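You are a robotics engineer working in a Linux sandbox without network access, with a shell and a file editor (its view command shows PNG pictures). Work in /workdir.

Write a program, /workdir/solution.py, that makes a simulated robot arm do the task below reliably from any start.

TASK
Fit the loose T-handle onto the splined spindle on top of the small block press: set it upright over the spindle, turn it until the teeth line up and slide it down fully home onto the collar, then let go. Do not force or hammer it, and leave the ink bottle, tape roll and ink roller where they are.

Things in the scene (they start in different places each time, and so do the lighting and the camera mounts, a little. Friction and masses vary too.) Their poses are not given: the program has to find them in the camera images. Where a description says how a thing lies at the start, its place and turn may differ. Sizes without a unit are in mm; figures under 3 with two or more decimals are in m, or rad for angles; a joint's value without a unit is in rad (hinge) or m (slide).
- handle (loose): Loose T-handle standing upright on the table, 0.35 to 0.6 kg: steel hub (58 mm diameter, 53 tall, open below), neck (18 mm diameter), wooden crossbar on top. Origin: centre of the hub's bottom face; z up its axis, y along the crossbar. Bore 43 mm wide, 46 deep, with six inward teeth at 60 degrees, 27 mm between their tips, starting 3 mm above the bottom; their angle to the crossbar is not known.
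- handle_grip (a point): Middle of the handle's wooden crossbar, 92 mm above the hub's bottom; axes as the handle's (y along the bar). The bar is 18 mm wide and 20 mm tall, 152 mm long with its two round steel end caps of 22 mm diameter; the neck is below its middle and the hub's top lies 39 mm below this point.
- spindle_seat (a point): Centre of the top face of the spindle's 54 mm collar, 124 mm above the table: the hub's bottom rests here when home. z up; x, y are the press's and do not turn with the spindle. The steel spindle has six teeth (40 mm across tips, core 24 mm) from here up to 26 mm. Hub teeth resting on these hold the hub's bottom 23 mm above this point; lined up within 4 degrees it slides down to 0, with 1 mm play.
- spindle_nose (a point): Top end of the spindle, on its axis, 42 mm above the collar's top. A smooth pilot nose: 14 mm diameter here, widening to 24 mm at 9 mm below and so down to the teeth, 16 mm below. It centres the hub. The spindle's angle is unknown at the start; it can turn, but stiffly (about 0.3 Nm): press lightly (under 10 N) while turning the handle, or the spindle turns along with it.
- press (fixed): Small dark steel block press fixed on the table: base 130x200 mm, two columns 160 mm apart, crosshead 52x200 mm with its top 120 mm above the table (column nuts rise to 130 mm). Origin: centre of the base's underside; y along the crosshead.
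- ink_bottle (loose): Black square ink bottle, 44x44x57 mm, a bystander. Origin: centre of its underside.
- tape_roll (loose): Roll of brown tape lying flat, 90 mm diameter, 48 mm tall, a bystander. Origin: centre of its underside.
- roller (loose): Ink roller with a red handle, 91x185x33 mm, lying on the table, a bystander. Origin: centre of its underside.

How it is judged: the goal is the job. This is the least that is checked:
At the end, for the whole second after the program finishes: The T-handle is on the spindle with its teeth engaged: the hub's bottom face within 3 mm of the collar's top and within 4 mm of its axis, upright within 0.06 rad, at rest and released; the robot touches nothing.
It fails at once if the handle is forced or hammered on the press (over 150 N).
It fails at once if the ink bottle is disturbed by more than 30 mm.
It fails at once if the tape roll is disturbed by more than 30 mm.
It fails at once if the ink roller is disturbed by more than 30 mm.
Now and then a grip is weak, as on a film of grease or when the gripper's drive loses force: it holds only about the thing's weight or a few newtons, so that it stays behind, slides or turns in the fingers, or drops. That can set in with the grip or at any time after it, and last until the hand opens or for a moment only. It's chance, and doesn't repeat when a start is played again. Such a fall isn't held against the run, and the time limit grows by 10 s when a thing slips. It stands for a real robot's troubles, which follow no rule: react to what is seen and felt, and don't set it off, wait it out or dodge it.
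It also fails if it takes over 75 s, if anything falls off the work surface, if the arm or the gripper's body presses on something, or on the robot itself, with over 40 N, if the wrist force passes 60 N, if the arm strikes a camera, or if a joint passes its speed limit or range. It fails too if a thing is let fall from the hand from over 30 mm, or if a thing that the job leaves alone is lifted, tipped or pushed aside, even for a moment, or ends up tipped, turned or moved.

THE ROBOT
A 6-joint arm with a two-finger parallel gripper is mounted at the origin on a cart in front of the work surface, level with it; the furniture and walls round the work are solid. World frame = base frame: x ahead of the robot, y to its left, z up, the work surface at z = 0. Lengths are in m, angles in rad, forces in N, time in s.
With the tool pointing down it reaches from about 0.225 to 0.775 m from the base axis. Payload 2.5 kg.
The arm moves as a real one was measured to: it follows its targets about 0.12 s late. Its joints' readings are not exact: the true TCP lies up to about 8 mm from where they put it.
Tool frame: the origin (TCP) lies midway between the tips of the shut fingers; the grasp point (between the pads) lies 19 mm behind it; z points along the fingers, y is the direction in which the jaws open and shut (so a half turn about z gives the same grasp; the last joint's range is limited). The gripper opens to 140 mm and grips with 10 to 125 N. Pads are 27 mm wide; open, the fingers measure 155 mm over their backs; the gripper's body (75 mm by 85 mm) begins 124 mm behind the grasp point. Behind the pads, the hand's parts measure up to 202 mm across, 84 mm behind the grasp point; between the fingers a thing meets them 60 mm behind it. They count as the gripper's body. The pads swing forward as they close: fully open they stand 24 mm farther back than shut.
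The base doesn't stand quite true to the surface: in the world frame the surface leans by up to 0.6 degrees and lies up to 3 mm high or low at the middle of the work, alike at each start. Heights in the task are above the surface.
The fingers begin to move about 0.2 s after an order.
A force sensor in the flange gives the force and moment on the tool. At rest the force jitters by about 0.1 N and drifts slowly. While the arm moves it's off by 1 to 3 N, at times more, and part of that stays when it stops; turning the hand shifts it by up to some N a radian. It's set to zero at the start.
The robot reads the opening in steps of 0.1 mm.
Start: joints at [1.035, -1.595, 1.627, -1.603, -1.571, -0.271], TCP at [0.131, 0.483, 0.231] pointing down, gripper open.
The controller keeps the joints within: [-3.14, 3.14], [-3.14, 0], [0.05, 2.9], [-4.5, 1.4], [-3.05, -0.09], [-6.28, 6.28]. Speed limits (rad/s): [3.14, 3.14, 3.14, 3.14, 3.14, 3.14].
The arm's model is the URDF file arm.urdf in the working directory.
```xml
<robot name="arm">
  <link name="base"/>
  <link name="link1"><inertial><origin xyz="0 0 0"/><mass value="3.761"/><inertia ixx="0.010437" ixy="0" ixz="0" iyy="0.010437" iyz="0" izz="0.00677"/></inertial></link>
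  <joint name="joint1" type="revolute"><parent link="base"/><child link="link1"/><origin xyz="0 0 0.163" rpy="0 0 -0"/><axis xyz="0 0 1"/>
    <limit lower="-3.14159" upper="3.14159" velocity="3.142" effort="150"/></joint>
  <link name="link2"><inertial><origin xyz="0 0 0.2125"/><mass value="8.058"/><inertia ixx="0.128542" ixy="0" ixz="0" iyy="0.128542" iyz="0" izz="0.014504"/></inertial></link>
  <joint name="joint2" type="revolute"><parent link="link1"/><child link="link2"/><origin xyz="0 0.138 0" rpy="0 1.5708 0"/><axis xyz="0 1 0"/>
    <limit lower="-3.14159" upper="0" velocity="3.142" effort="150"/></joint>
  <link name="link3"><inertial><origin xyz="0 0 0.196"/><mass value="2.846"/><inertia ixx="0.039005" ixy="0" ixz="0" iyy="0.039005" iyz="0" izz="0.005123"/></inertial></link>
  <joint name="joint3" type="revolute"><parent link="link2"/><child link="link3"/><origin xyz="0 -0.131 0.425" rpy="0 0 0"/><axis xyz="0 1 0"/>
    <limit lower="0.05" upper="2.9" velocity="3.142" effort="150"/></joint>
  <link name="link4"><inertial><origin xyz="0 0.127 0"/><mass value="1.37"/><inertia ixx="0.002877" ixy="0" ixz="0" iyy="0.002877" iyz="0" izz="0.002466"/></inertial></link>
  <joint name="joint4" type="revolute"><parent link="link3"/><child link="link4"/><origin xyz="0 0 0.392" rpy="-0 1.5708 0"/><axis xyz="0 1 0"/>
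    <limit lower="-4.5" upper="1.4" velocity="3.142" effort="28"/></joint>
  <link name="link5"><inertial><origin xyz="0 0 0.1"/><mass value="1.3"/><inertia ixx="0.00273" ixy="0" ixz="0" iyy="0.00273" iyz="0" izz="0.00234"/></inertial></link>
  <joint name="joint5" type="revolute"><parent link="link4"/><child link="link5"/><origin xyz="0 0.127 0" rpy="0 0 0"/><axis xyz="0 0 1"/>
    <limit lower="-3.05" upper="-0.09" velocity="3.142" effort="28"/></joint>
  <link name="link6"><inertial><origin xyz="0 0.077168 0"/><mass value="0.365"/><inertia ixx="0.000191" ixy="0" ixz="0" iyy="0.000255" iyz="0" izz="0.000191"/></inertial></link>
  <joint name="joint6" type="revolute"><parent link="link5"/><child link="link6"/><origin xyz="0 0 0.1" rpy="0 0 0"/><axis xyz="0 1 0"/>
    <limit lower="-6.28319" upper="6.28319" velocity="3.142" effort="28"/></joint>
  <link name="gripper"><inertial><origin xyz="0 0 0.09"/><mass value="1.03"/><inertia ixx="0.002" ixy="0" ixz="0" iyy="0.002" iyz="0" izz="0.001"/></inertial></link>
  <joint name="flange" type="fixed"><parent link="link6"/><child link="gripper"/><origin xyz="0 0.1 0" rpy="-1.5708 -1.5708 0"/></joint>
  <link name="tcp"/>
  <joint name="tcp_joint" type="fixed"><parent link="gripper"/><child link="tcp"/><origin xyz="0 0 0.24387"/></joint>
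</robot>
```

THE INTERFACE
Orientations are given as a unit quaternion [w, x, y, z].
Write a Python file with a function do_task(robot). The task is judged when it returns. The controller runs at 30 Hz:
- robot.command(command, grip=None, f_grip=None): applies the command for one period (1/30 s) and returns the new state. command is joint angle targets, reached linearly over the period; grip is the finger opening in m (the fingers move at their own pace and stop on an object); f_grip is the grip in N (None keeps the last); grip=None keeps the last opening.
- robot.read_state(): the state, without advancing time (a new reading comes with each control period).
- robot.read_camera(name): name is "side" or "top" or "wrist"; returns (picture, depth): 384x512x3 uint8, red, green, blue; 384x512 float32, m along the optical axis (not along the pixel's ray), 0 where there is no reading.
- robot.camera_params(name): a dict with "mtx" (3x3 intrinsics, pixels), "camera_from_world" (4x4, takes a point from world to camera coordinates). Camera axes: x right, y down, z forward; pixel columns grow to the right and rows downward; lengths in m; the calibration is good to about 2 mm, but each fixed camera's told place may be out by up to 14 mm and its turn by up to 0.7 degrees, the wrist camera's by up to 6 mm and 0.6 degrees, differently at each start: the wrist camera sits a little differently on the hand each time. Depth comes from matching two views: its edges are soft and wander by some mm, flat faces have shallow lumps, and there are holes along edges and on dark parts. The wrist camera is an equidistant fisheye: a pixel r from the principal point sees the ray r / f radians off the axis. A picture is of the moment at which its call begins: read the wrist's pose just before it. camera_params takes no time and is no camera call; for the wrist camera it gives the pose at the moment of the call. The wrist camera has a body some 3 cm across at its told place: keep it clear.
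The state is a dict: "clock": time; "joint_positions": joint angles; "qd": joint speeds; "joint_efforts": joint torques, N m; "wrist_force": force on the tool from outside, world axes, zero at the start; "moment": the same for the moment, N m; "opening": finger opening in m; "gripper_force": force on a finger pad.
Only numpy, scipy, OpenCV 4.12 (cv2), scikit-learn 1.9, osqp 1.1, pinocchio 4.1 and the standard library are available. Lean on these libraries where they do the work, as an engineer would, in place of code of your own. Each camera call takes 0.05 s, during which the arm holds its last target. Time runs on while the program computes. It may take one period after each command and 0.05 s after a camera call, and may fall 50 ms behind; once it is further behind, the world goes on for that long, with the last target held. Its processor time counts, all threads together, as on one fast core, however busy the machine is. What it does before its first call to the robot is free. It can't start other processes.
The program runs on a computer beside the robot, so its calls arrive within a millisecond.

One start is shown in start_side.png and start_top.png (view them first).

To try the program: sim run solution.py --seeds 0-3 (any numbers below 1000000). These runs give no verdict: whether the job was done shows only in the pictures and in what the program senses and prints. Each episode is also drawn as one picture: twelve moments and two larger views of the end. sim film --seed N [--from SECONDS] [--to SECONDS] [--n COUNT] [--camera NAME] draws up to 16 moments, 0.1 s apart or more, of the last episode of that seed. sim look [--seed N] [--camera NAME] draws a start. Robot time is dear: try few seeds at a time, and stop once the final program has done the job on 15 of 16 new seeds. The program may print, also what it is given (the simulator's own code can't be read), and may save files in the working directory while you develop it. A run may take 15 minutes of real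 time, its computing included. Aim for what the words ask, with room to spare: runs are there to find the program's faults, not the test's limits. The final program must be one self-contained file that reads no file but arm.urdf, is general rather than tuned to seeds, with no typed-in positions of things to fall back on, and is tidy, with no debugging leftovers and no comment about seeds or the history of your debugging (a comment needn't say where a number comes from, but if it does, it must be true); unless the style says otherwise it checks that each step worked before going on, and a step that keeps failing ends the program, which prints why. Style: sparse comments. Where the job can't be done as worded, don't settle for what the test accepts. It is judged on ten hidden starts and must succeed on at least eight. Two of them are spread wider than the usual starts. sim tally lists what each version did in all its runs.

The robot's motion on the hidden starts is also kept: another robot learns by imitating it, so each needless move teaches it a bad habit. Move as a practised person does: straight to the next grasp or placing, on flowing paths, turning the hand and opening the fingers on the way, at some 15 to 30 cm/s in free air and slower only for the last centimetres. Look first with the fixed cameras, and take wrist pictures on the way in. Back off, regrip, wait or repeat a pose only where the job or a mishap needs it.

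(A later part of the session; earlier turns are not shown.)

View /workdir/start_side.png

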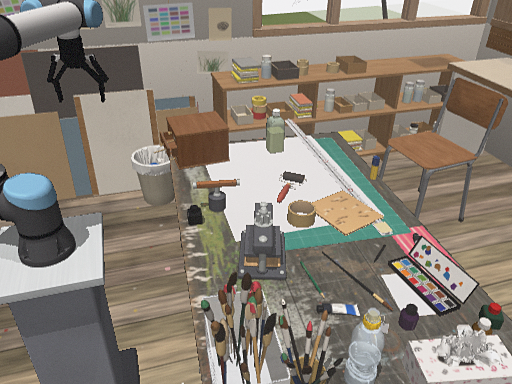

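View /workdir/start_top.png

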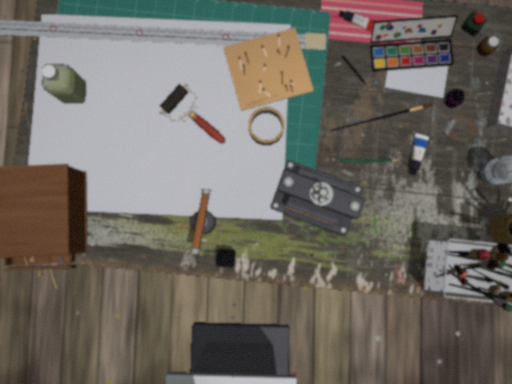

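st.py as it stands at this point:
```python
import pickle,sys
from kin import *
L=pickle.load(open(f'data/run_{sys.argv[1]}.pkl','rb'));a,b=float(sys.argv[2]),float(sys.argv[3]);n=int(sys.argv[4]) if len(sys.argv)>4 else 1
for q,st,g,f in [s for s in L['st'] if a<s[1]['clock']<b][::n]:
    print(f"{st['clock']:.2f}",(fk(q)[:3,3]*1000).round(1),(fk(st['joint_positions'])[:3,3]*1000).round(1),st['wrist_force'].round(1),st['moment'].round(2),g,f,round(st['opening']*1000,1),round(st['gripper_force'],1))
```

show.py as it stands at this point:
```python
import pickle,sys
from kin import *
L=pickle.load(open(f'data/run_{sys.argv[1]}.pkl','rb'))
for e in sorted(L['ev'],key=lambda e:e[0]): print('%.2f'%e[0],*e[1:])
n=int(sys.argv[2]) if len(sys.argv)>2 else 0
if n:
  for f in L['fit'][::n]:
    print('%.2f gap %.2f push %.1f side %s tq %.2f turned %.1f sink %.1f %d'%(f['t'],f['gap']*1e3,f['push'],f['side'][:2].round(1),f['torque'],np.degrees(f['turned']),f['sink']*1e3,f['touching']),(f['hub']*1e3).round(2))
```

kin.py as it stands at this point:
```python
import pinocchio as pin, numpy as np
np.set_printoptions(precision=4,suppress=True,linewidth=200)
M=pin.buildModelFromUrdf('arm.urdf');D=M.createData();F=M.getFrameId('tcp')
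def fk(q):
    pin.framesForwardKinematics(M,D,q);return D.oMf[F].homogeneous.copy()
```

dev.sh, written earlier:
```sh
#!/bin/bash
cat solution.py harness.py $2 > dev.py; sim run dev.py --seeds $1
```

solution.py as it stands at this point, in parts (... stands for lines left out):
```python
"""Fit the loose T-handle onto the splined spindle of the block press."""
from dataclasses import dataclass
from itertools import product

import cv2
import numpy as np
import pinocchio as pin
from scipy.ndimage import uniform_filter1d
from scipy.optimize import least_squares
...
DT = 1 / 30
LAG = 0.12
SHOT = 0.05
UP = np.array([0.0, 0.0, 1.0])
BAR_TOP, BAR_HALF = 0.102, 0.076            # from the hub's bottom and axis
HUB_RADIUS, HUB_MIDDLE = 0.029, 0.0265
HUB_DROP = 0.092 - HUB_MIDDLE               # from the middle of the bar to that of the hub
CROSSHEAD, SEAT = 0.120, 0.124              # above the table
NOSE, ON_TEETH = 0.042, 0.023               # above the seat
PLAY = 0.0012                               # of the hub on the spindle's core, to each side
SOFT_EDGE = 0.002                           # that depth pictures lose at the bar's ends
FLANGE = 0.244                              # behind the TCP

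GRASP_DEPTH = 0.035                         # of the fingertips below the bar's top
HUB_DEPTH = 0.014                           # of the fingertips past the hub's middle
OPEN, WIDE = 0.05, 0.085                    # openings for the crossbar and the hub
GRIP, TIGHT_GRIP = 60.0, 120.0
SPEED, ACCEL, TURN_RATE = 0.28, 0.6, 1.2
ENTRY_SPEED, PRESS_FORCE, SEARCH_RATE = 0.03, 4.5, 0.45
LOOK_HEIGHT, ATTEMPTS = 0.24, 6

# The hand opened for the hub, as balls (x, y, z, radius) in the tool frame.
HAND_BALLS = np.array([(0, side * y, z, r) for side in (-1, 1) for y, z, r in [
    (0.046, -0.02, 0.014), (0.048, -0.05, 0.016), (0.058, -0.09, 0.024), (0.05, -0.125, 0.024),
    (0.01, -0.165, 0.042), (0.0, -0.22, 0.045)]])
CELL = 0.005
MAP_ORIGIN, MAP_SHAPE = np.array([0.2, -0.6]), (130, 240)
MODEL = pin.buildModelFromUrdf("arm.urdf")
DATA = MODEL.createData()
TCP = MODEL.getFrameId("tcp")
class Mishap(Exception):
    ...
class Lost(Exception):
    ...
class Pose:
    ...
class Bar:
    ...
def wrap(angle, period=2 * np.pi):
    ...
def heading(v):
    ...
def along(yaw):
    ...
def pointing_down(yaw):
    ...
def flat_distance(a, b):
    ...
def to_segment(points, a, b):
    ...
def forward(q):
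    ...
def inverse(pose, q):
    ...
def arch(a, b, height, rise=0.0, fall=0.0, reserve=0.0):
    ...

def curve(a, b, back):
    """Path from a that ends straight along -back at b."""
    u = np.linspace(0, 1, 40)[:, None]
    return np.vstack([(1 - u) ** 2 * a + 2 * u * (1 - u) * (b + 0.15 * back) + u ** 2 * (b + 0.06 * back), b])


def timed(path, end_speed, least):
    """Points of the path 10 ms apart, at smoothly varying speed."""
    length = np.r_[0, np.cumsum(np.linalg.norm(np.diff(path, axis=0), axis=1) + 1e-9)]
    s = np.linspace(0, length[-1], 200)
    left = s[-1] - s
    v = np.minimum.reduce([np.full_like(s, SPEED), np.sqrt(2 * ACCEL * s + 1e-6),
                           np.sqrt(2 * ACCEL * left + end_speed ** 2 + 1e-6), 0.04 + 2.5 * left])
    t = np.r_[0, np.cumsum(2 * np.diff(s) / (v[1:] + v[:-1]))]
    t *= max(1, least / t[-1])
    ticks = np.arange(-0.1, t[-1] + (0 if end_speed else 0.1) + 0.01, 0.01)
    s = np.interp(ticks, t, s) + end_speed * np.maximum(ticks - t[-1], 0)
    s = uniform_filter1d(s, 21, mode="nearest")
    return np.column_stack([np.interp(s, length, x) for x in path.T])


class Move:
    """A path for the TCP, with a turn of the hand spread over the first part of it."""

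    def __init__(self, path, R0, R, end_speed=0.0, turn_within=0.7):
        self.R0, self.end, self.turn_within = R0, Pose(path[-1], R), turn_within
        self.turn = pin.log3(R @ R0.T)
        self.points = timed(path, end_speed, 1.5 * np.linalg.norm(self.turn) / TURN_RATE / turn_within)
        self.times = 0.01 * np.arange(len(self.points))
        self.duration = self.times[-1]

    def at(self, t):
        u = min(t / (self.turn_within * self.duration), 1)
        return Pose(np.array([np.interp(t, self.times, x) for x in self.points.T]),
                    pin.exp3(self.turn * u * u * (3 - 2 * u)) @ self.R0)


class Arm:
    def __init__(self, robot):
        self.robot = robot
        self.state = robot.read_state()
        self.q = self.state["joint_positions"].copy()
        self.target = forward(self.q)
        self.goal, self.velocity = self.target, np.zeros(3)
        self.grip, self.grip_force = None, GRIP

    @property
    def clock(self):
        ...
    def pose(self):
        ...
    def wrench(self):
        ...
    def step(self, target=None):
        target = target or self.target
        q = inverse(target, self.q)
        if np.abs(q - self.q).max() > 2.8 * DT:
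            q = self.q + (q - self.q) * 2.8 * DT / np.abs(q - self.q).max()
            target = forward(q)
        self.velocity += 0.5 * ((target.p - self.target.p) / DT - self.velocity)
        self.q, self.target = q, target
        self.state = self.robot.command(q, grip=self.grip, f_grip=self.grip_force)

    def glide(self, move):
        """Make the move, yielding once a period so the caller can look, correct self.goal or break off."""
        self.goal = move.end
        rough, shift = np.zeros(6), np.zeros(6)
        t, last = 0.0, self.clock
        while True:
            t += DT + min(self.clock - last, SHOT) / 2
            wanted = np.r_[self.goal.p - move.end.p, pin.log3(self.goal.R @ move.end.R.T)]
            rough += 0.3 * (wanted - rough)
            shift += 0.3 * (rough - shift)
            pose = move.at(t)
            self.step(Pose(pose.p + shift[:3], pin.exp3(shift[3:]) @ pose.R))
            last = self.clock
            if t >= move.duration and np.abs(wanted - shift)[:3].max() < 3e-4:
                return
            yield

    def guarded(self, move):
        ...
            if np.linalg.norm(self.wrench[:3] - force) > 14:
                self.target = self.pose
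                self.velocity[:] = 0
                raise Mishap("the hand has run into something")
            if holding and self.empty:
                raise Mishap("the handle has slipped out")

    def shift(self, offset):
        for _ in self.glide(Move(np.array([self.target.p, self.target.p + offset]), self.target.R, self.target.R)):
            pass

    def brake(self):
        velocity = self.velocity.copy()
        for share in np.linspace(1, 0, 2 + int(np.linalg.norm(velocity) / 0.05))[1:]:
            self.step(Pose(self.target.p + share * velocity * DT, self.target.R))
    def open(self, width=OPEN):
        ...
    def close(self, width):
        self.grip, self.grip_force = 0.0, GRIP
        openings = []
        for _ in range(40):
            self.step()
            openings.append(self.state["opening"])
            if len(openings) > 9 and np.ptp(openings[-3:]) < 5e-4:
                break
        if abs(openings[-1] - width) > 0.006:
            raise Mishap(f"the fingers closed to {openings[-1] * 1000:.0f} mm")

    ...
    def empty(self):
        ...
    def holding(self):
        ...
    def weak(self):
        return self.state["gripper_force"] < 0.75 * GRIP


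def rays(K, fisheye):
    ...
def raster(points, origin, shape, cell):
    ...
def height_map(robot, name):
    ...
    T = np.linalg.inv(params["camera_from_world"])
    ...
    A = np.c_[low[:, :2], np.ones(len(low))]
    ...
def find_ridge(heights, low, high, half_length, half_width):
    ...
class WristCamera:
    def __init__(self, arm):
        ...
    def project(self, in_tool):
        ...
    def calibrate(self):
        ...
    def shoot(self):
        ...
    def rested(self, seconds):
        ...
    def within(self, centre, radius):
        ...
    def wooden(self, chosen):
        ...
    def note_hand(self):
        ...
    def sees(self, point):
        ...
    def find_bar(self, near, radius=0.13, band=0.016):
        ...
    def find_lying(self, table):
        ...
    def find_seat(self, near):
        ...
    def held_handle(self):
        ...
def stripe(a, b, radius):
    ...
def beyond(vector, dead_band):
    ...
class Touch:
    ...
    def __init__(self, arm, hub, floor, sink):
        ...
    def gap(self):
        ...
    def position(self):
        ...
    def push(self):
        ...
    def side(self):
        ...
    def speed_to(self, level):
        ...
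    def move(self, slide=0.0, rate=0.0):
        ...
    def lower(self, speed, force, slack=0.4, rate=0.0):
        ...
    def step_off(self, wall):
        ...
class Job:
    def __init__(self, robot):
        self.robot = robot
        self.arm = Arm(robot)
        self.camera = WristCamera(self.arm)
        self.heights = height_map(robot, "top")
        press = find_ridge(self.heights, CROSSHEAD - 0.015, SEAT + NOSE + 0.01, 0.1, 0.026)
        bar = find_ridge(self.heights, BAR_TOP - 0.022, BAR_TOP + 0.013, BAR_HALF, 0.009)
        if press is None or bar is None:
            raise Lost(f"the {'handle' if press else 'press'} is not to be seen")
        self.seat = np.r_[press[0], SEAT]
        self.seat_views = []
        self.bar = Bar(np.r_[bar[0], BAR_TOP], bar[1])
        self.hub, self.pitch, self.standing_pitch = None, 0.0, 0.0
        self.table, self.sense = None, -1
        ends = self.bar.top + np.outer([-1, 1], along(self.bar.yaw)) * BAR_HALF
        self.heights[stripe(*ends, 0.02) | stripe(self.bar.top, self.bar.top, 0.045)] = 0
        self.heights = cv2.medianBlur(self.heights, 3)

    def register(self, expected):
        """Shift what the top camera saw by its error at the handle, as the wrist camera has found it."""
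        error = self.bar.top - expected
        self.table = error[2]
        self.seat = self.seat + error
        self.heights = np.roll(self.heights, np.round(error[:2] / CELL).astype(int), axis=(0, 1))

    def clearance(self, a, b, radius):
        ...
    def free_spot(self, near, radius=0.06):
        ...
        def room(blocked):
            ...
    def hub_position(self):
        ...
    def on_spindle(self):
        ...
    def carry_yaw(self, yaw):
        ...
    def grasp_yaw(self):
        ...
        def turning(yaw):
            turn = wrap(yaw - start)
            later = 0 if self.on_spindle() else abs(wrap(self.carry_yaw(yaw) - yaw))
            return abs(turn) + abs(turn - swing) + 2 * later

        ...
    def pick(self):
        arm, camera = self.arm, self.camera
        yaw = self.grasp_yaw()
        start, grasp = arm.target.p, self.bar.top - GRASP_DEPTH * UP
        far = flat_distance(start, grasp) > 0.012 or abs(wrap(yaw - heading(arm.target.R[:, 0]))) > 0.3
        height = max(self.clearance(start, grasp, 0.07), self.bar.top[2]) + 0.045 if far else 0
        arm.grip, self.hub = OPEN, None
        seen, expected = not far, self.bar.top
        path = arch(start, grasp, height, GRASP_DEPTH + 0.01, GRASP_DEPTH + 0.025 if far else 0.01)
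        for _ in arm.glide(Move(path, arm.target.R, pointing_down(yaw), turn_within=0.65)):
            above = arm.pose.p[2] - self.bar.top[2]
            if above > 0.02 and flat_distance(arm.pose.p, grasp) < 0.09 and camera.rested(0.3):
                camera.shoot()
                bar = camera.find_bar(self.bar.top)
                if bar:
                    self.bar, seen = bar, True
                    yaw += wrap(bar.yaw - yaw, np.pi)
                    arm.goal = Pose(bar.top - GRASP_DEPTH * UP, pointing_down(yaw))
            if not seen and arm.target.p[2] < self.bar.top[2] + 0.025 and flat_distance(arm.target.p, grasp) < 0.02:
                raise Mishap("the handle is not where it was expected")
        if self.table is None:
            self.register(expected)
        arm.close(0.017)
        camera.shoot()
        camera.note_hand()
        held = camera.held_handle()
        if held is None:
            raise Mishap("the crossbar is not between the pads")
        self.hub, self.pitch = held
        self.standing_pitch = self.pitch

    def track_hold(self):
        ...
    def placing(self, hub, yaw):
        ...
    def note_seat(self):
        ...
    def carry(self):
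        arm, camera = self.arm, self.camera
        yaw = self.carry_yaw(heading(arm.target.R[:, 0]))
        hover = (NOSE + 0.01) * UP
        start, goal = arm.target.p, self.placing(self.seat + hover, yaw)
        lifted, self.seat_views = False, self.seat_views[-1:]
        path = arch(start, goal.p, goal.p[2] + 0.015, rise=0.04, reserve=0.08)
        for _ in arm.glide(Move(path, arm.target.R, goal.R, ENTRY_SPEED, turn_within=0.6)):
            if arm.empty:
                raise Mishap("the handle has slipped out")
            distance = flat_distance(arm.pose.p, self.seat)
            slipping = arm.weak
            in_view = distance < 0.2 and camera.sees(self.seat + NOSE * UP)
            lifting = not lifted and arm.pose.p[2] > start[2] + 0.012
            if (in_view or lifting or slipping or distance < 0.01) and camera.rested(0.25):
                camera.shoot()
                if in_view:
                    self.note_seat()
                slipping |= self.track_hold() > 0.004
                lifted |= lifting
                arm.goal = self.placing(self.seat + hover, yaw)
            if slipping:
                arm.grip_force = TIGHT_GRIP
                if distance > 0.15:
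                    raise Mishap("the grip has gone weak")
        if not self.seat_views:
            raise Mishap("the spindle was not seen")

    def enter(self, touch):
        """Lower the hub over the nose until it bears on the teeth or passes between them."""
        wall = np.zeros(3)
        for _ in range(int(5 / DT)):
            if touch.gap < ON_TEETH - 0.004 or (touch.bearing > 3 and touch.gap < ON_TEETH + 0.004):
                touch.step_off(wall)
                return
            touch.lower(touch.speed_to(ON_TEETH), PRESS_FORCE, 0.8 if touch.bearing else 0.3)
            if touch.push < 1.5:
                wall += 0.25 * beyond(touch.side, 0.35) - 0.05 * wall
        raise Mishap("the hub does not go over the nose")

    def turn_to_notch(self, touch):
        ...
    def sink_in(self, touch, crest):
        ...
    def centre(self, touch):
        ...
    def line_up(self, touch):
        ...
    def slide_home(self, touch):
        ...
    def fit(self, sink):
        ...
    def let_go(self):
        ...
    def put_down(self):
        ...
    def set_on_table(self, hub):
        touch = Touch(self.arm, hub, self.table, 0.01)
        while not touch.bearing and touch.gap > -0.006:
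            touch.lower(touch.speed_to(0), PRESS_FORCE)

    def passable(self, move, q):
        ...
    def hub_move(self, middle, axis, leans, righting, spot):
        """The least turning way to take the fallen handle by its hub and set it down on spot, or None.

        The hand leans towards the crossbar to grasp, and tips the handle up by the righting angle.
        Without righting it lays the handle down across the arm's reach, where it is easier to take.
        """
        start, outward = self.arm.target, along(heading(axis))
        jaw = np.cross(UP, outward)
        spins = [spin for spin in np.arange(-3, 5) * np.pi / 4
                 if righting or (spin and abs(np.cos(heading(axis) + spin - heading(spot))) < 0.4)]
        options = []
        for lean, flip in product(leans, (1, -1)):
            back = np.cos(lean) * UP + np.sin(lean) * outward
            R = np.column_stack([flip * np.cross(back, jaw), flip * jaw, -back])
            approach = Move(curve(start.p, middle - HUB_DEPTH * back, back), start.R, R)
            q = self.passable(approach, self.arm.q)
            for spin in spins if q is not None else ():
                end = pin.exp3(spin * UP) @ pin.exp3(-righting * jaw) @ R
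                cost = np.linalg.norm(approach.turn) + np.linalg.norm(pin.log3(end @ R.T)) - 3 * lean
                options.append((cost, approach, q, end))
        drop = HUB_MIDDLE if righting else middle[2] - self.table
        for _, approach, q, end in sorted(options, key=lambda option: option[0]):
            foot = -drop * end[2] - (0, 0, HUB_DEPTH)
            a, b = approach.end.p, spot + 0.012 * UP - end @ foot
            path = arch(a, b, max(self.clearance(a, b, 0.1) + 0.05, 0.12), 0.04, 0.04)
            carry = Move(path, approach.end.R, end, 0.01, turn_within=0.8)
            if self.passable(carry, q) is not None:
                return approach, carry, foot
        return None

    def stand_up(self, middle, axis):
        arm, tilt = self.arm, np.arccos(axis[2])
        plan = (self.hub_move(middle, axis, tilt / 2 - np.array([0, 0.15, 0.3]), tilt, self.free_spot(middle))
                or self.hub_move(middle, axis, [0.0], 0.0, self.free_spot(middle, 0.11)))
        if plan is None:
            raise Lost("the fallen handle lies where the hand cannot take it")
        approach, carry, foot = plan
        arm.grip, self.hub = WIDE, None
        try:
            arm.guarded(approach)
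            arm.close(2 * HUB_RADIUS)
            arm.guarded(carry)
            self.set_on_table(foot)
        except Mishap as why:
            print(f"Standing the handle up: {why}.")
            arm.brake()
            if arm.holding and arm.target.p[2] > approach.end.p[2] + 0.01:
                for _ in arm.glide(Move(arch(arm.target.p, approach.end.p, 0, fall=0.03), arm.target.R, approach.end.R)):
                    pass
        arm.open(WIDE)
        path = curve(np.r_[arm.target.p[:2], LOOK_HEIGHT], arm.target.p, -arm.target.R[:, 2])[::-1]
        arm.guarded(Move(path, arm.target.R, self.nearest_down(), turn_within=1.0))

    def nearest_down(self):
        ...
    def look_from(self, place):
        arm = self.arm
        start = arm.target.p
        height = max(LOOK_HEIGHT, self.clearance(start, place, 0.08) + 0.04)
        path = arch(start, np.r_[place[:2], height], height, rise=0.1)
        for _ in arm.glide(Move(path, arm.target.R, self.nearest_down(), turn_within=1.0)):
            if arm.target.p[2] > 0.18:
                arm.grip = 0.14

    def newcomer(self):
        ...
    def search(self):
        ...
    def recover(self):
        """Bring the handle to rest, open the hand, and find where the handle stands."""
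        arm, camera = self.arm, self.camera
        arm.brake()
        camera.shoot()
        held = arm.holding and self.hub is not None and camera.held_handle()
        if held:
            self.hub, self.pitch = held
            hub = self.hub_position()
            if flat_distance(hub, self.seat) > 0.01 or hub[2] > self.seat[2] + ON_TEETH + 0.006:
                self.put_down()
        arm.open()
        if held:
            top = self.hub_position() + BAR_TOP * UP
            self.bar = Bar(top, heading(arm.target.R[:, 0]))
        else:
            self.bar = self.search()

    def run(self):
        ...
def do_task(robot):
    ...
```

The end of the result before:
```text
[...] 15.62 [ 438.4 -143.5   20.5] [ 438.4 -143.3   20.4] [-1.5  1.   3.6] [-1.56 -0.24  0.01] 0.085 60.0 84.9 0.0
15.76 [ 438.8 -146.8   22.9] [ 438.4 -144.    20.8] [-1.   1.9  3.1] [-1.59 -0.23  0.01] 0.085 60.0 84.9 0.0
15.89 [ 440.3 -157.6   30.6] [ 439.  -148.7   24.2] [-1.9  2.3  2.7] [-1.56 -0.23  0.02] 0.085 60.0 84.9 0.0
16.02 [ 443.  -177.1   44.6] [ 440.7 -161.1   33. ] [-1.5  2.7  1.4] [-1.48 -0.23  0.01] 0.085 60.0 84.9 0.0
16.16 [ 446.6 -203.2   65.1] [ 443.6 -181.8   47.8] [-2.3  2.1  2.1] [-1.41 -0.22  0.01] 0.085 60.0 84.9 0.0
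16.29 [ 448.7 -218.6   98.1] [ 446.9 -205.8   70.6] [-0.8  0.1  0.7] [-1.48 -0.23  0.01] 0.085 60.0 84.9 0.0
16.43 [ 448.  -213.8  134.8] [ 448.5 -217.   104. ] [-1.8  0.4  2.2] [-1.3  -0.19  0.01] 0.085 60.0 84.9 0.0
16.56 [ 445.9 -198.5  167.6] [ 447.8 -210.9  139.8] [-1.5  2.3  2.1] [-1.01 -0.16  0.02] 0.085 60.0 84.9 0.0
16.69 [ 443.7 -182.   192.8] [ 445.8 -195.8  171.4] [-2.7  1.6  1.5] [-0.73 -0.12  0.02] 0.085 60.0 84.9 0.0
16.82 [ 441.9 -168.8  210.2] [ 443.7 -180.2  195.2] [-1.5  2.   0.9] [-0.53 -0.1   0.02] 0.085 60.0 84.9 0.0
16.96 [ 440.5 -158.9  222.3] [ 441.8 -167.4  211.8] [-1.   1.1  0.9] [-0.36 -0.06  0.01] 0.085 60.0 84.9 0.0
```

```bash
cd /workdir; python3 - <<'E'
s=open('solution.py').read()
def rep(a,b):
    global s
    assert s.count(a)==1,a
    s=s.replace(a,b)
def between(a,b,new):
    global s
    i=s.index(a);j=s.index(b,i) if b else len(s);s=s[:i]+new+s[j:]
rep("0.28, 0.6, 1.2","0.28, 0.6, 1.5")
between("def timed(","class Arm:",'''def timed(path, end_speed, least):
    """Points of the path 10 ms apart, at smoothly varying speed, taking at least this long."""
    length = np.r_[0, np.cumsum(np.linalg.norm(np.diff(path, axis=0), axis=1) + 1e-9)]
    s, ds = np.linspace(0, length[-1], 200, retstep=True)

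    def at(distances):
        return np.column_stack([np.interp(distances, length, x) for x in path.T])

    bend = np.linalg.norm(np.diff(at(s), 2, axis=0), axis=1) / ds ** 2
    limit = np.r_[0, np.minimum(SPEED, np.sqrt(1.5 * ACCEL / (bend + 1e-6))), end_speed]
    limit = np.minimum(limit, 0.04 + 2.5 * (s[-1] - s))
    v = np.sqrt((limit ** 2 + 2 * ACCEL * np.abs(s - s[:, None])).min(axis=1))
    t = np.r_[0, np.cumsum(2 * ds / (v[1:] + v[:-1]))]
    t *= max(1, least / t[-1])
    ticks = np.arange(-0.1, t[-1] + (0 if end_speed else 0.1) + 0.01, 0.01)
    s = np.interp(ticks, t, s) + end_speed * np.maximum(ticks - t[-1], 0)
    return at(uniform_filter1d(s, 21, mode="nearest"))


class Move:
    """A path for the TCP, with a turn of the hand between two shares of its time."""

    def __init__(self, path, R0, R, end_speed=0.0, turning=(0, 0.7)):
        self.R0, self.end, self.turning = R0, Pose(path[-1], R), turning
        self.turn = pin.log3(R @ R0.T)
        self.points = timed(path, end_speed, 1.5 * np.linalg.norm(self.turn) / TURN_RATE / np.ptp(turning))
        self.times = 0.01 * np.arange(len(self.points))
        self.duration = self.times[-1]

    def at(self, t):
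        u = np.interp(t / self.duration, self.turning, (0, 1))
        return Pose(np.array([np.interp(t, self.times, x) for x in self.points.T]),
                    pin.exp3(self.turn * u * u * (3 - 2 * u)) @ self.R0)


''')
rep("turn_within=0.65","turning=(0, 0.65)")
rep("turn_within=0.6)","turning=(0.15, 0.7))")
rep("turn_within=0.8)","turning=(0.1, 0.8))")
s=s.replace("turn_within=1.0","turning=(0.1, 1)")
rep('''yielding once a period so the caller can look, correct self.goal or break off."""''','''yielding the time left each period; the caller may look, correct self.goal or break off."""''')
rep("            yield\n","            yield move.duration - t\n")
rep("""    def shift(self, offset):
        for _ in self.glide(Move(np.array([self.target.p, self.target.p + offset]), self.target.R, self.target.R)):
            pass
""","""    def shift(self, offset):
        self.guarded(Move(np.array([self.target.p, self.target.p + offset]), self.target.R, self.target.R))
""")
rep("""        self.grip, self.grip_force = None, GRIP
""","""        self.grip, self.grip_force = None, GRIP
        self.ordered = deque([GRIP], maxlen=12)
""")
rep("""        self.state = self.robot.command(""","""        self.ordered.append(self.grip_force)
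        self.state = self.robot.command(""")
rep('''< 0.75 * GRIP''','''< 0.75 * min(self.ordered)''')
rep("from dataclasses","from collections import deque\nfrom dataclasses")
rep("len(openings) > 9 and np.ptp(openings[-3:]) < 5e-4","len(openings) > 2 and np.ptp(openings[-3:]) < 5e-4 and (self.empty or self.state[\"gripper_force\"] > 1)")
rep("for _ in arm.glide(Move(path, arm.target.R, pointing_down(yaw)","for left in arm.glide(Move(path, arm.target.R, pointing_down(yaw)")
rep("""                raise Mishap("the handle is not where it was expected")
""","""                raise Mishap("the handle is not where it was expected")
            if left < 0.12:
                arm.grip = 0.0
""")
rep("        seen, expected = not far, self.bar.top\n","        seen = not far\n")
rep("self.register(expected)","self.register()")
rep("def register(self, expected):","def register(self):")
rep("self.bar.top - expected","self.bar.top - self.first_sight")
rep("""        self.hub, self.pitch, self.standing_pitch = None""","""        self.first_sight = self.bar.top
        self.hub, self.pitch, self.standing_pitch = None""")
rep("""            return abs(turn) + abs(turn - swing) + 2 * later
""","""            camera = self.bar.top + 0.07 * along(yaw)
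            crowded = self.clearance(camera, camera, 0.04) > self.bar.top[2] + 0.14
            return abs(turn) + abs(turn - swing) + 2 * later + 10 * crowded
""")
rep("""            touch.lower(touch.speed_to(ON_TEETH), PRESS""","""            if touch.bearing > 30:
                break
            touch.lower(touch.speed_to(ON_TEETH), PRESS""")
rep("hub[2] > self.seat[2] + ON_TEETH + 0.006","hub[2] > self.seat[2] + ON_TEETH + 0.011")
rep("touch.lower(touch.speed_to(0), PRESS_FORCE)","touch.lower(0.012, PRESS_FORCE)")
rep("""            if arm.holding and arm.target.p[2] > approach.end.p[2] + 0.01:
                for _ in arm.glide(Move(arch(arm.target.p, approach.end.p, 0, fall=0.03), arm.target.R, approach.end.R)):
                    pass
""","""            if arm.holding and arm.target.p[2] > self.table + 0.065:
                path = arch(arm.target.p, approach.end.p + 0.008 * UP, 0, fall=0.04)
                arm.guarded(Move(path, arm.target.R, approach.end.R))
""")
open('solution.py','w').write(s)
E
cat > f_weak.py <<'E'
_rng=np.random.default_rng(time.time_ns()%2**32);_F={'t':None,'delay':_rng.choice([0.1,0.6,1.0,1.4,2.2,3.4,4.0]),'done':False}
print('weak after',round(_F['delay'],2))
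_c=Job.carry
def carry(self):
    if _F['t'] is None:_F['t']=self.arm.clock+_F['delay']
    _c(self)
Job.carry=carry
def FAULT(s,grip,f):
    t=s.read_state()['clock']
    if _F['t'] and _F['t']<t and not _F['done']:
        if grip>0:_F['done']=True
        else: return grip,10.
    return grip,f
E
./dev.sh 30-35 f_weak.py
```

```text
seed 30: ran (13.94 s, 0.24 s of it while the program computed)
  peaks (forces smoothed over 0.04 s; joint_speed as a share of its limit): {'wrist_N': 6.81, 'joint_speed': 0.26}
  printed:
    weak after 2.2
    final [ 0.6  0.9 -2.2] views 4 mount [ 2.1  1.3 -3.1]
    The handle is home on the spindle.
    data/run_9278353888.pkl end 12.6 | pick@0.3 carry@4.4 enter@7.0 turn_to_notch@8.6 sink_in@9.4 slide_home@9.6 fit@6.8 let_go@11.1
seed 31: ran (13.42 s, 0.07 s of it while the program computed)
  peaks (forces smoothed over 0.04 s; joint_speed as a share of its limit): {'wrist_N': 6.64, 'joint_speed': 0.22}
  printed:
    weak after 0.6
    final [ 2.4  1.4 -1.5] views 5 mount [-3.5 -4.   1.1]
    The handle is home on the spindle.
    data/run_9271858246.pkl end 12.1 | pick@0.2 carry@4.2 enter@6.8 turn_to_notch@8.3 sink_in@8.7 slide_home@9.0 fit@6.6 let_go@10.7
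seed 32: ran (12.87 s, 0.13 s of it while the program computed)
  peaks (forces smoothed over 0.04 s; joint_speed as a share of its limit): {'wrist_N': 7.42, 'joint_speed': 0.22}
  printed:
    weak after 4.0
    final [ 1.4  0.4 -0.4] views 3 mount [-0.6  1.7  2.2]
    The handle is home on the spindle.
    data/run_9279523722.pkl end 11.6 | pick@0.2 carry@3.7 enter@6.8 turn_to_notch@8.2 sink_in@8.6 slide_home@8.8 fit@6.7 let_go@10.1
seed 33: ran (14.3 s, 0.15 s of it while the program computed)
  peaks (forces smoothed over 0.04 s; joint_speed as a share of its limit): {'wrist_N': 5.55, 'joint_speed': 0.21}
  printed:
    weak after 1.0
    final [ 2.8  0.5 -0.8] views 3 mount [-5.9  0.7 -2. ]
    The handle is home on the spindle.
    data/run_9282349989.pkl end 13.0 | pick@0.2 carry@4.0 enter@6.7 turn_to_notch@8.0 sink_in@9.8 slide_home@10.2 fit@6.5 let_go@11.6
seed 34: ran (14.67 s, 0.07 s of it while the program computed)
  peaks (forces smoothed over 0.04 s; joint_speed as a share of its limit): {'wrist_N': 6.35, 'joint_speed': 0.35}
  printed:
    weak after 3.4
    final [-0.1  0.3 -2. ] views 2 mount [3.2 2.8 0.4]
    The handle is home on the spindle.
    data/run_9300962237.pkl end 13.4 | pick@0.2 carry@5.2 enter@8.1 turn_to_notch@9.7 sink_in@10.2 slide_home@10.3 fit@7.9 let_go@11.9
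seed 35: ran (14.02 s, 0.14 s of it while the program computed)
  peaks (forces smoothed over 0.04 s; joint_speed as a share of its limit): {'wrist_N': 5.7, 'joint_speed': 0.31}
  printed:
    weak after 1.0
    final [ 0.5 -0.1  0. ] views 2 mount [ 2.9 -0.2 -4.8]
    The handle is home on the spindle.
    data/run_9305870719.pkl end 12.7 | pick@0.2 carry@4.5 enter@8.2 slide_home@9.9 fit@8.0 let_go@11.3
seed 30 drawn, picture: /workdir/pics/film_49_30.png
seed 31 drawn, picture: /workdir/pics/film_49_31.png
seed 32 drawn, picture: /workdir/pics/film_49_32.png
seed 33 drawn, picture: /workdir/pics/film_49_33.png
seed 34 drawn, picture: /workdir/pics/film_49_34.png
seed 35 drawn, picture: /workdir/pics/film_49_35.png
6 run
```

```bash
cd /workdir; python3 st.py 9271858246 3.6 7 3; python3 show.py 9271858246 | head -20; python3 - <<'E'
import pickle,glob
from kin import *
for n in (9278353888,9300962237):
    L=pickle.load(open(f'data/run_{n}.pkl','rb'))
    t=np.array([s[1]['clock'] for s in L['st']]);p=np.array([fk(s[1]['joint_positions'])[:3,3] for s in L['st']])
    v=np.linalg.norm(np.diff(p,axis=0),axis=1)/np.diff(t);print((v[::2]*100).round().astype(int))
E
```

```text
3.61 [520.   -1.6  66.4] [519.9  -1.6  71.9] [-0.1 -1.   0.6] [0.01 0.01 0.02] 0.05 60.0 50.1 0.0
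3.71 [520.   -1.6  64. ] [519.9  -1.6  67.2] [ 0.8 -1.6  0.1] [ 0.01 -0.    0.02] 0.05 60.0 50.1 0.0
3.81 [520.   -1.6  63.2] [519.9  -1.6  64.5] [ 0.2 -1.2  0.2] [0.01 0.01 0.02] 0.0 60.0 50.1 0.0
3.91 [520.   -1.6  63.1] [519.9  -1.6  63.4] [ 1.  -0.9 -0.1] [0.01 0.01 0.03] 0.0 60.0 50.1 0.0
4.01 [520.   -1.6  63.1] [520.   -1.6  63.2] [ 0.9 -1.2  0.4] [0.   0.   0.03] 0.0 60.0 27.6 0.0
4.11 [520.   -1.6  63.1] [520.2  -1.6  63.4] [ 1.9 -1.1  2.9] [ 0.14 -0.23  0.02] 0.0 60.0 16.2 59.9
4.26 [520.   -1.6  63.4] [520.2  -1.6  63.4] [ 1.6 -1.   2.3] [ 0.13 -0.22  0.02] 0.0 60.0 16.2 59.8
4.36 [520.   -1.6  65.7] [519.9  -1.5  63.5] [ 0.9 -1.2 -4.9] [-0.01  0.01  0.02] 0.0 60.0 16.2 59.1
4.46 [520.   -1.6  72.6] [519.5  -1.4  65.5] [ 0.6 -1.4 -5.3] [0.   0.03 0.02] 0.0 60.0 16.2 59.1
4.56 [520.   -1.6  85.6] [519.4  -1.4  72.1] [ 0.5 -1.2 -6.8] [-0.    0.03  0.02] 0.0 60.0 16.2 59.1
4.71 [520.   -1.6 110.2] [519.7  -1.5  89. ] [ 0.1 -0.9 -7.9] [0.   0.06 0.02] 0.0 60.0 16.2 59.1
4.81 [520.4  -2.9 135.1] [519.6  -1.6 107.8] [ 0.1 -0.9 -6.3] [0.04 0.01 0.02] 0.0 60.0 16.2 59.1
4.96 [521.8  -8.2 167. ] [521.2  -4.1 142.4] [ 1.5 -0.2 -2.8] [-0.09 -0.26  0.02] 0.0 10.0 16.2 59.2
5.06 [523.3 -17.7 191.1] [521.5  -8.2 163.3] [ 0.9  0.8 -6.6] [0.17 0.04 0.02] 0.0 10.0 16.2 59.1
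5.16 [525.9 -28.9 211.3] [523.4 -16.9 187.3] [-0.1 -1.8 -5.8] [0.08 0.04 0.02] 0.0 10.0 16.2 59.1
5.31 [530.4 -44.5 230.8] [526.4 -30.5 212.7] [-0.3 -0.  -5.9] [0.2  0.15 0.02] 0.0 10.0 16.2 59.1
5.41 [535.1 -59.4 242.3] [530.2 -43.1 228. ] [-0.1 -1.2 -3.5] [0.07 0.05 0.02] 0.0 10.0 16.2 59.1
5.56 [542.  -81.  251.6] [536.2 -62.6 243.2] [-0.5  2.3 -5.3] [0.57 0.21 0.03] 0.0 10.0 16.2 59.0
5.66 [ 548.4 -101.4  255.1] [541.4 -79.1 250. ] [ 0.6  0.2 -4.9] [0.11 0.03 0.02] 0.0 10.0 16.2 59.1
5.81 [ 557.6 -129.6  255.5] [ 550.6 -108.   254.5] [ 0.9 -3.6 -4.6] [-0.49 -0.09  0.01] 0.0 10.0 16.2 59.1
5.91 [ 564.3 -149.8  255.4] [ 556.7 -126.4  255.1] [-1.3 -1.5 -5.5] [-0.01  0.01  0.02] 0.0 10.0 16.2 59.0
6.01 [ 569.6 -165.8  255.3] [ 563.3 -146.6  255. ] [ 0.1 -2.7 -3.8] [-0.14 -0.03  0.02] 0.0 10.0 16.2 59.1
6.16 [ 574.8 -180.9  255.3] [ 570.  -167.1  254.8] [-0.2 -0.5 -5.1] [0.05 0.03 0.02] 0.0 10.0 16.2 59.1
6.26 [ 577.9 -190.   254.9] [ 574.  -178.9  254.8] [ 1.1 -1.4 -5.6] [-0.08 -0.01  0.02] 0.0 10.0 16.2 59.1
6.36 [ 579.8 -195.4  250.5] [ 577.3 -188.3  254. ] [ 0.5 -1.7 -4.4] [-0.12 -0.02  0.01] 0.0 10.0 16.2 59.1
6.51 [ 580.4 -197.2  243.8] [ 579.6 -195.2  249. ] [ 0.7 -1.3 -4. ] [-0.06 -0.02  0.02] 0.0 10.0 16.2 59.1
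6.61 [ 580.4 -197.4  241.3] [ 580.  -196.7  244.1] [ 0.3 -1.5 -4.3] [-0.04  0.01  0.02] 0.0 10.0 16.2 59.1
6.71 [ 580.4 -197.4  238.3] [ 580.2 -197.2  241. ] [ 0.1 -1.2 -4.1] [-0.    0.02  0.02] 0.0 10.0 16.2 59.1
6.81 [ 580.4 -197.4  235.3] [ 580.2 -197.2  238.1] [ 0.4 -2.1 -4.8] [-0.    0.01  0.04] 0.0 10.0 16.2 59.1
6.91 [ 580.4 -197.4  232.4] [ 580.2 -197.2  235.2] [ 0.4 -1.9 -4.5] [-0.    0.02  0.04] 0.0 10.0 16.2 59.1
0.17 pick until 4.19
2.62 find_bar Bar(top=array([ 0.5192, -0.0018,  0.098 ]), yaw=np.float64(0.5981285783794223))
2.94 find_bar Bar(top=array([ 0.52  , -0.0016,  0.0981]), yaw=np.float64(0.5901008378002504))
4.19 held_handle (array([-0.0021,  0.    ,  0.066 ]), np.float64(0.01851053908192963))
4.19 carry until 6.61
4.64 held_handle (array([-0.002 ,  0.    ,  0.0661]), np.float64(0.01850674561250714))
4.92 find_seat array([ 0.5783, -0.1987,  0.1226])
4.92 held_handle (array([-0.002,  0.   ,  0.066]), np.float64(0.01754448004387021))
5.21 find_seat array([ 0.5782, -0.1982,  0.1226])
5.21 held_handle (array([-0.0021,  0.    ,  0.066 ]), np.float64(0.019071863952367703))
5.49 find_seat array([ 0.578 , -0.1985,  0.1222])
5.49 held_handle (array([-0.0014,  0.    ,  0.066 ]), np.float64(0.01867244076402531))
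5.78 find_seat array([ 0.5783, -0.1971,  0.122 ])
5.78 held_handle (array([-0.0022,  0.    ,  0.0661]), np.float64(0.018883702209002096))
6.06 find_seat array([ 0.5795, -0.1973,  0.1222])
6.06 held_handle (array([-0.0014,  0.    ,  0.0661]), np.float64(0.017342438391922173))
6.41 held_handle (array([-0.0012,  0.    ,  0.0661]), np.float64(0.015823246712413228))
6.61 fit until 10.68
6.81 enter until 8.31
8.31 turn_to_notch until 8.74
[ 0  0  2  4  6 10 14 18 22 25 27 28 28 28 28 28 28 28 28 28 28 28 28 28 28 28 28 28 28 28 28 28 28 28 28 28 28 20 26 27 26 17 21 20 17 14 12 10  9  7  6  5  3  2  1  0  0  0  0  0  0  1  2  5  8 12
 15 22 24 26 25 24 23 15 20 21 19 18 21 22 17 24 23 18 14 14 12 10  7  5  5  4  3  3  3  3  3  3  3  3  3  3  3  3  3  2  2  1  1  1  1  1  1  1  1  1  0  0  0  0  0  0  0  0  0  0  0  0  0  0  1  1
  1  1  1  2  3  3  3  3  3  3  2  2  1  1  1  1  1  1  1  1  1  0  0  0  0  0  0  0  0  0  1  2  5  8 12 13 13 12 11  9  8  6  5  4  2]
[ 0  1  2  4  6 10 14 18 22 25 27 28 28 28 28 28 28 28 28 28 28 28 28 28 28 28 28 28 28 28 28 28 28 28 28 28 28 28 28 28 28 28 28 28 28 28 28 28 28 28 25 23 25 25 22 19 21 19 16 13 11 10  8  7  5  4
  3  2  1  0  0  1  0  0  0  1  3  6 10 11 19 23 24 23 22 22 22 22 22 23 25 26 27 28 28 28 19 26 26 24 22 23 20 18 15 13 11  9  7  5  5  3  3  3  3  3  3  3  3  3  3  3  3  3  3  2  1  1  1  1  1  1
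  1  1  1  0  0  0  0  0  0  0  0  0  0  1  1  1  1  2  2  3  3  3  3  2  2  2  1  1  1  1  1  1  1  1  1  1  0  0  0  0  0  0  0  0  0  1  2  5  8 12 13 13 12 11  9  8  6  5  4  2]
```

```bash
cd /workdir; python3 - <<'E'
s=open('solution.py').read()
s=s.replace("in_view = distance < 0.2 and","in_view = distance < (0.14 if self.seat_views else 0.2) and")
open('solution.py','w').write(s)
E
cat > f_weak.py <<'E'
_F={'t':None,'delay':None,'done':False}
_c=Job.carry
def carry(self):
    if _F['t'] is None:
        import fcntl
        with open('data/counter','a+') as f:
            fcntl.flock(f,fcntl.LOCK_EX);f.seek(0);k=len(f.read());f.write('x')
        _F['delay']=[0.15,0.7,1.1,2.4][k%4];print('weak after',_F['delay'])
        _F['t']=self.arm.clock+_F['delay']
    _c(self)
Job.carry=carry
_cmd=Rec.command
def command(s,q,grip=None,f_grip=None):
    st=_cmd(s,q,grip,f_grip)
    if _F['t'] and _F['t']<st['clock'] and not _F['done']:
        if grip>0:_F['done']=True;print('true force at release',st['gripper_force'],f_grip)
        else: st=dict(st,gripper_force=0.6*st['gripper_force'])
    return st
Rec.command=command
E
./dev.sh 36-39 f_weak.py
```

```text
seed 36: ran (19.26 s, 0.17 s of it while the program computed)
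  peaks (forces smoothed over 0.04 s; joint_speed as a share of its limit): {'wrist_N': 6.79, 'joint_speed': 0.27}
  printed:
    weak after 0.7
    5.8 s: the grip has gone weak.
    true force at release 122.82538550989557 60.0
    final [ 0.6  1.1 -1.5] views 3 mount [-1.7 -1.5 -3.6]
    The handle is home on the spindle.
    data/run_9394111028.pkl end 18.0 | pick@0.3 carry@5.0 put_down@6.0 recover@5.8 pick@8.3 carry@9.0 enter@12.1 turn_to_notch@13.5 sink_in@14.7 slide_home@15.0 fit@11.9 let_go@16.5
seed 37: ran (20.47 s, 0.16 s of it while the program computed)
  peaks (forces smoothed over 0.04 s; joint_speed as a share of its limit): {'wrist_N': 7.3, 'joint_speed': 0.32}
  printed:
    weak after 1.1
    6.0 s: the grip has gone weak.
    true force at release 122.56067175850603 60.0
    final [ 3.3  0.6 -1.2] views 2 mount [ 0.4  1.6 -4.2]
    The handle is home on the spindle.
    data/run_9389758927.pkl end 19.2 | pick@0.3 carry@4.8 put_down@6.3 recover@6.0 pick@8.8 carry@9.5 enter@12.3 turn_to_notch@13.8 sink_in@15.9 slide_home@16.2 fit@12.1 let_go@17.7
seed 38: ran (14.67 s, 0.18 s of it while the program computed)
  peaks (forces smoothed over 0.04 s; joint_speed as a share of its limit): {'wrist_N': 6.79, 'joint_speed': 0.25}
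  printed:
    weak after 2.4
    9.4 s: the grip has gone weak.
    true force at release 121.76323313547073 60.0
    final [-0.4  0.1 -1.1] views 3 mount [ 2.5 -0.4  1. ]
    The handle is home on the spindle.
    data/run_9381274529.pkl end 13.4 | pick@0.3 carry@5.1 enter@8.1 turn_to_notch@9.4 fit@7.8 recover@9.4 pick@9.8 enter@11.2 slide_home@11.2 fit@11.0 let_go@11.9
seed 39: ran (16.05 s, 0.17 s of it while the program computed)
  peaks (forces smoothed over 0.04 s; joint_speed as a share of its limit): {'wrist_N': 8.53, 'joint_speed': 0.29}
  printed:
    weak after 0.15
    5.0 s: the grip has gone weak.
    true force at release 120.49523308582138 60.0
    final [ 2.3 -1.2  0.7] views 2 mount [-2.5 -1.7 -0. ]
    The handle is home on the spindle.
    data/run_9378580416.pkl end 14.8 | pick@0.3 carry@4.8 put_down@5.0 recover@5.0 pick@5.7 carry@6.4 enter@9.4 turn_to_notch@10.5 sink_in@11.8 slide_home@12.1 fit@9.2 let_go@13.3
seed 36 drawn, picture: /workdir/pics/film_53_36.png
seed 37 drawn, picture: /workdir/pics/film_53_37.png
seed 38 drawn, picture: /workdir/pics/film_53_38.png
seed 39 drawn, picture: /workdir/pics/film_53_39.png
4 run
```

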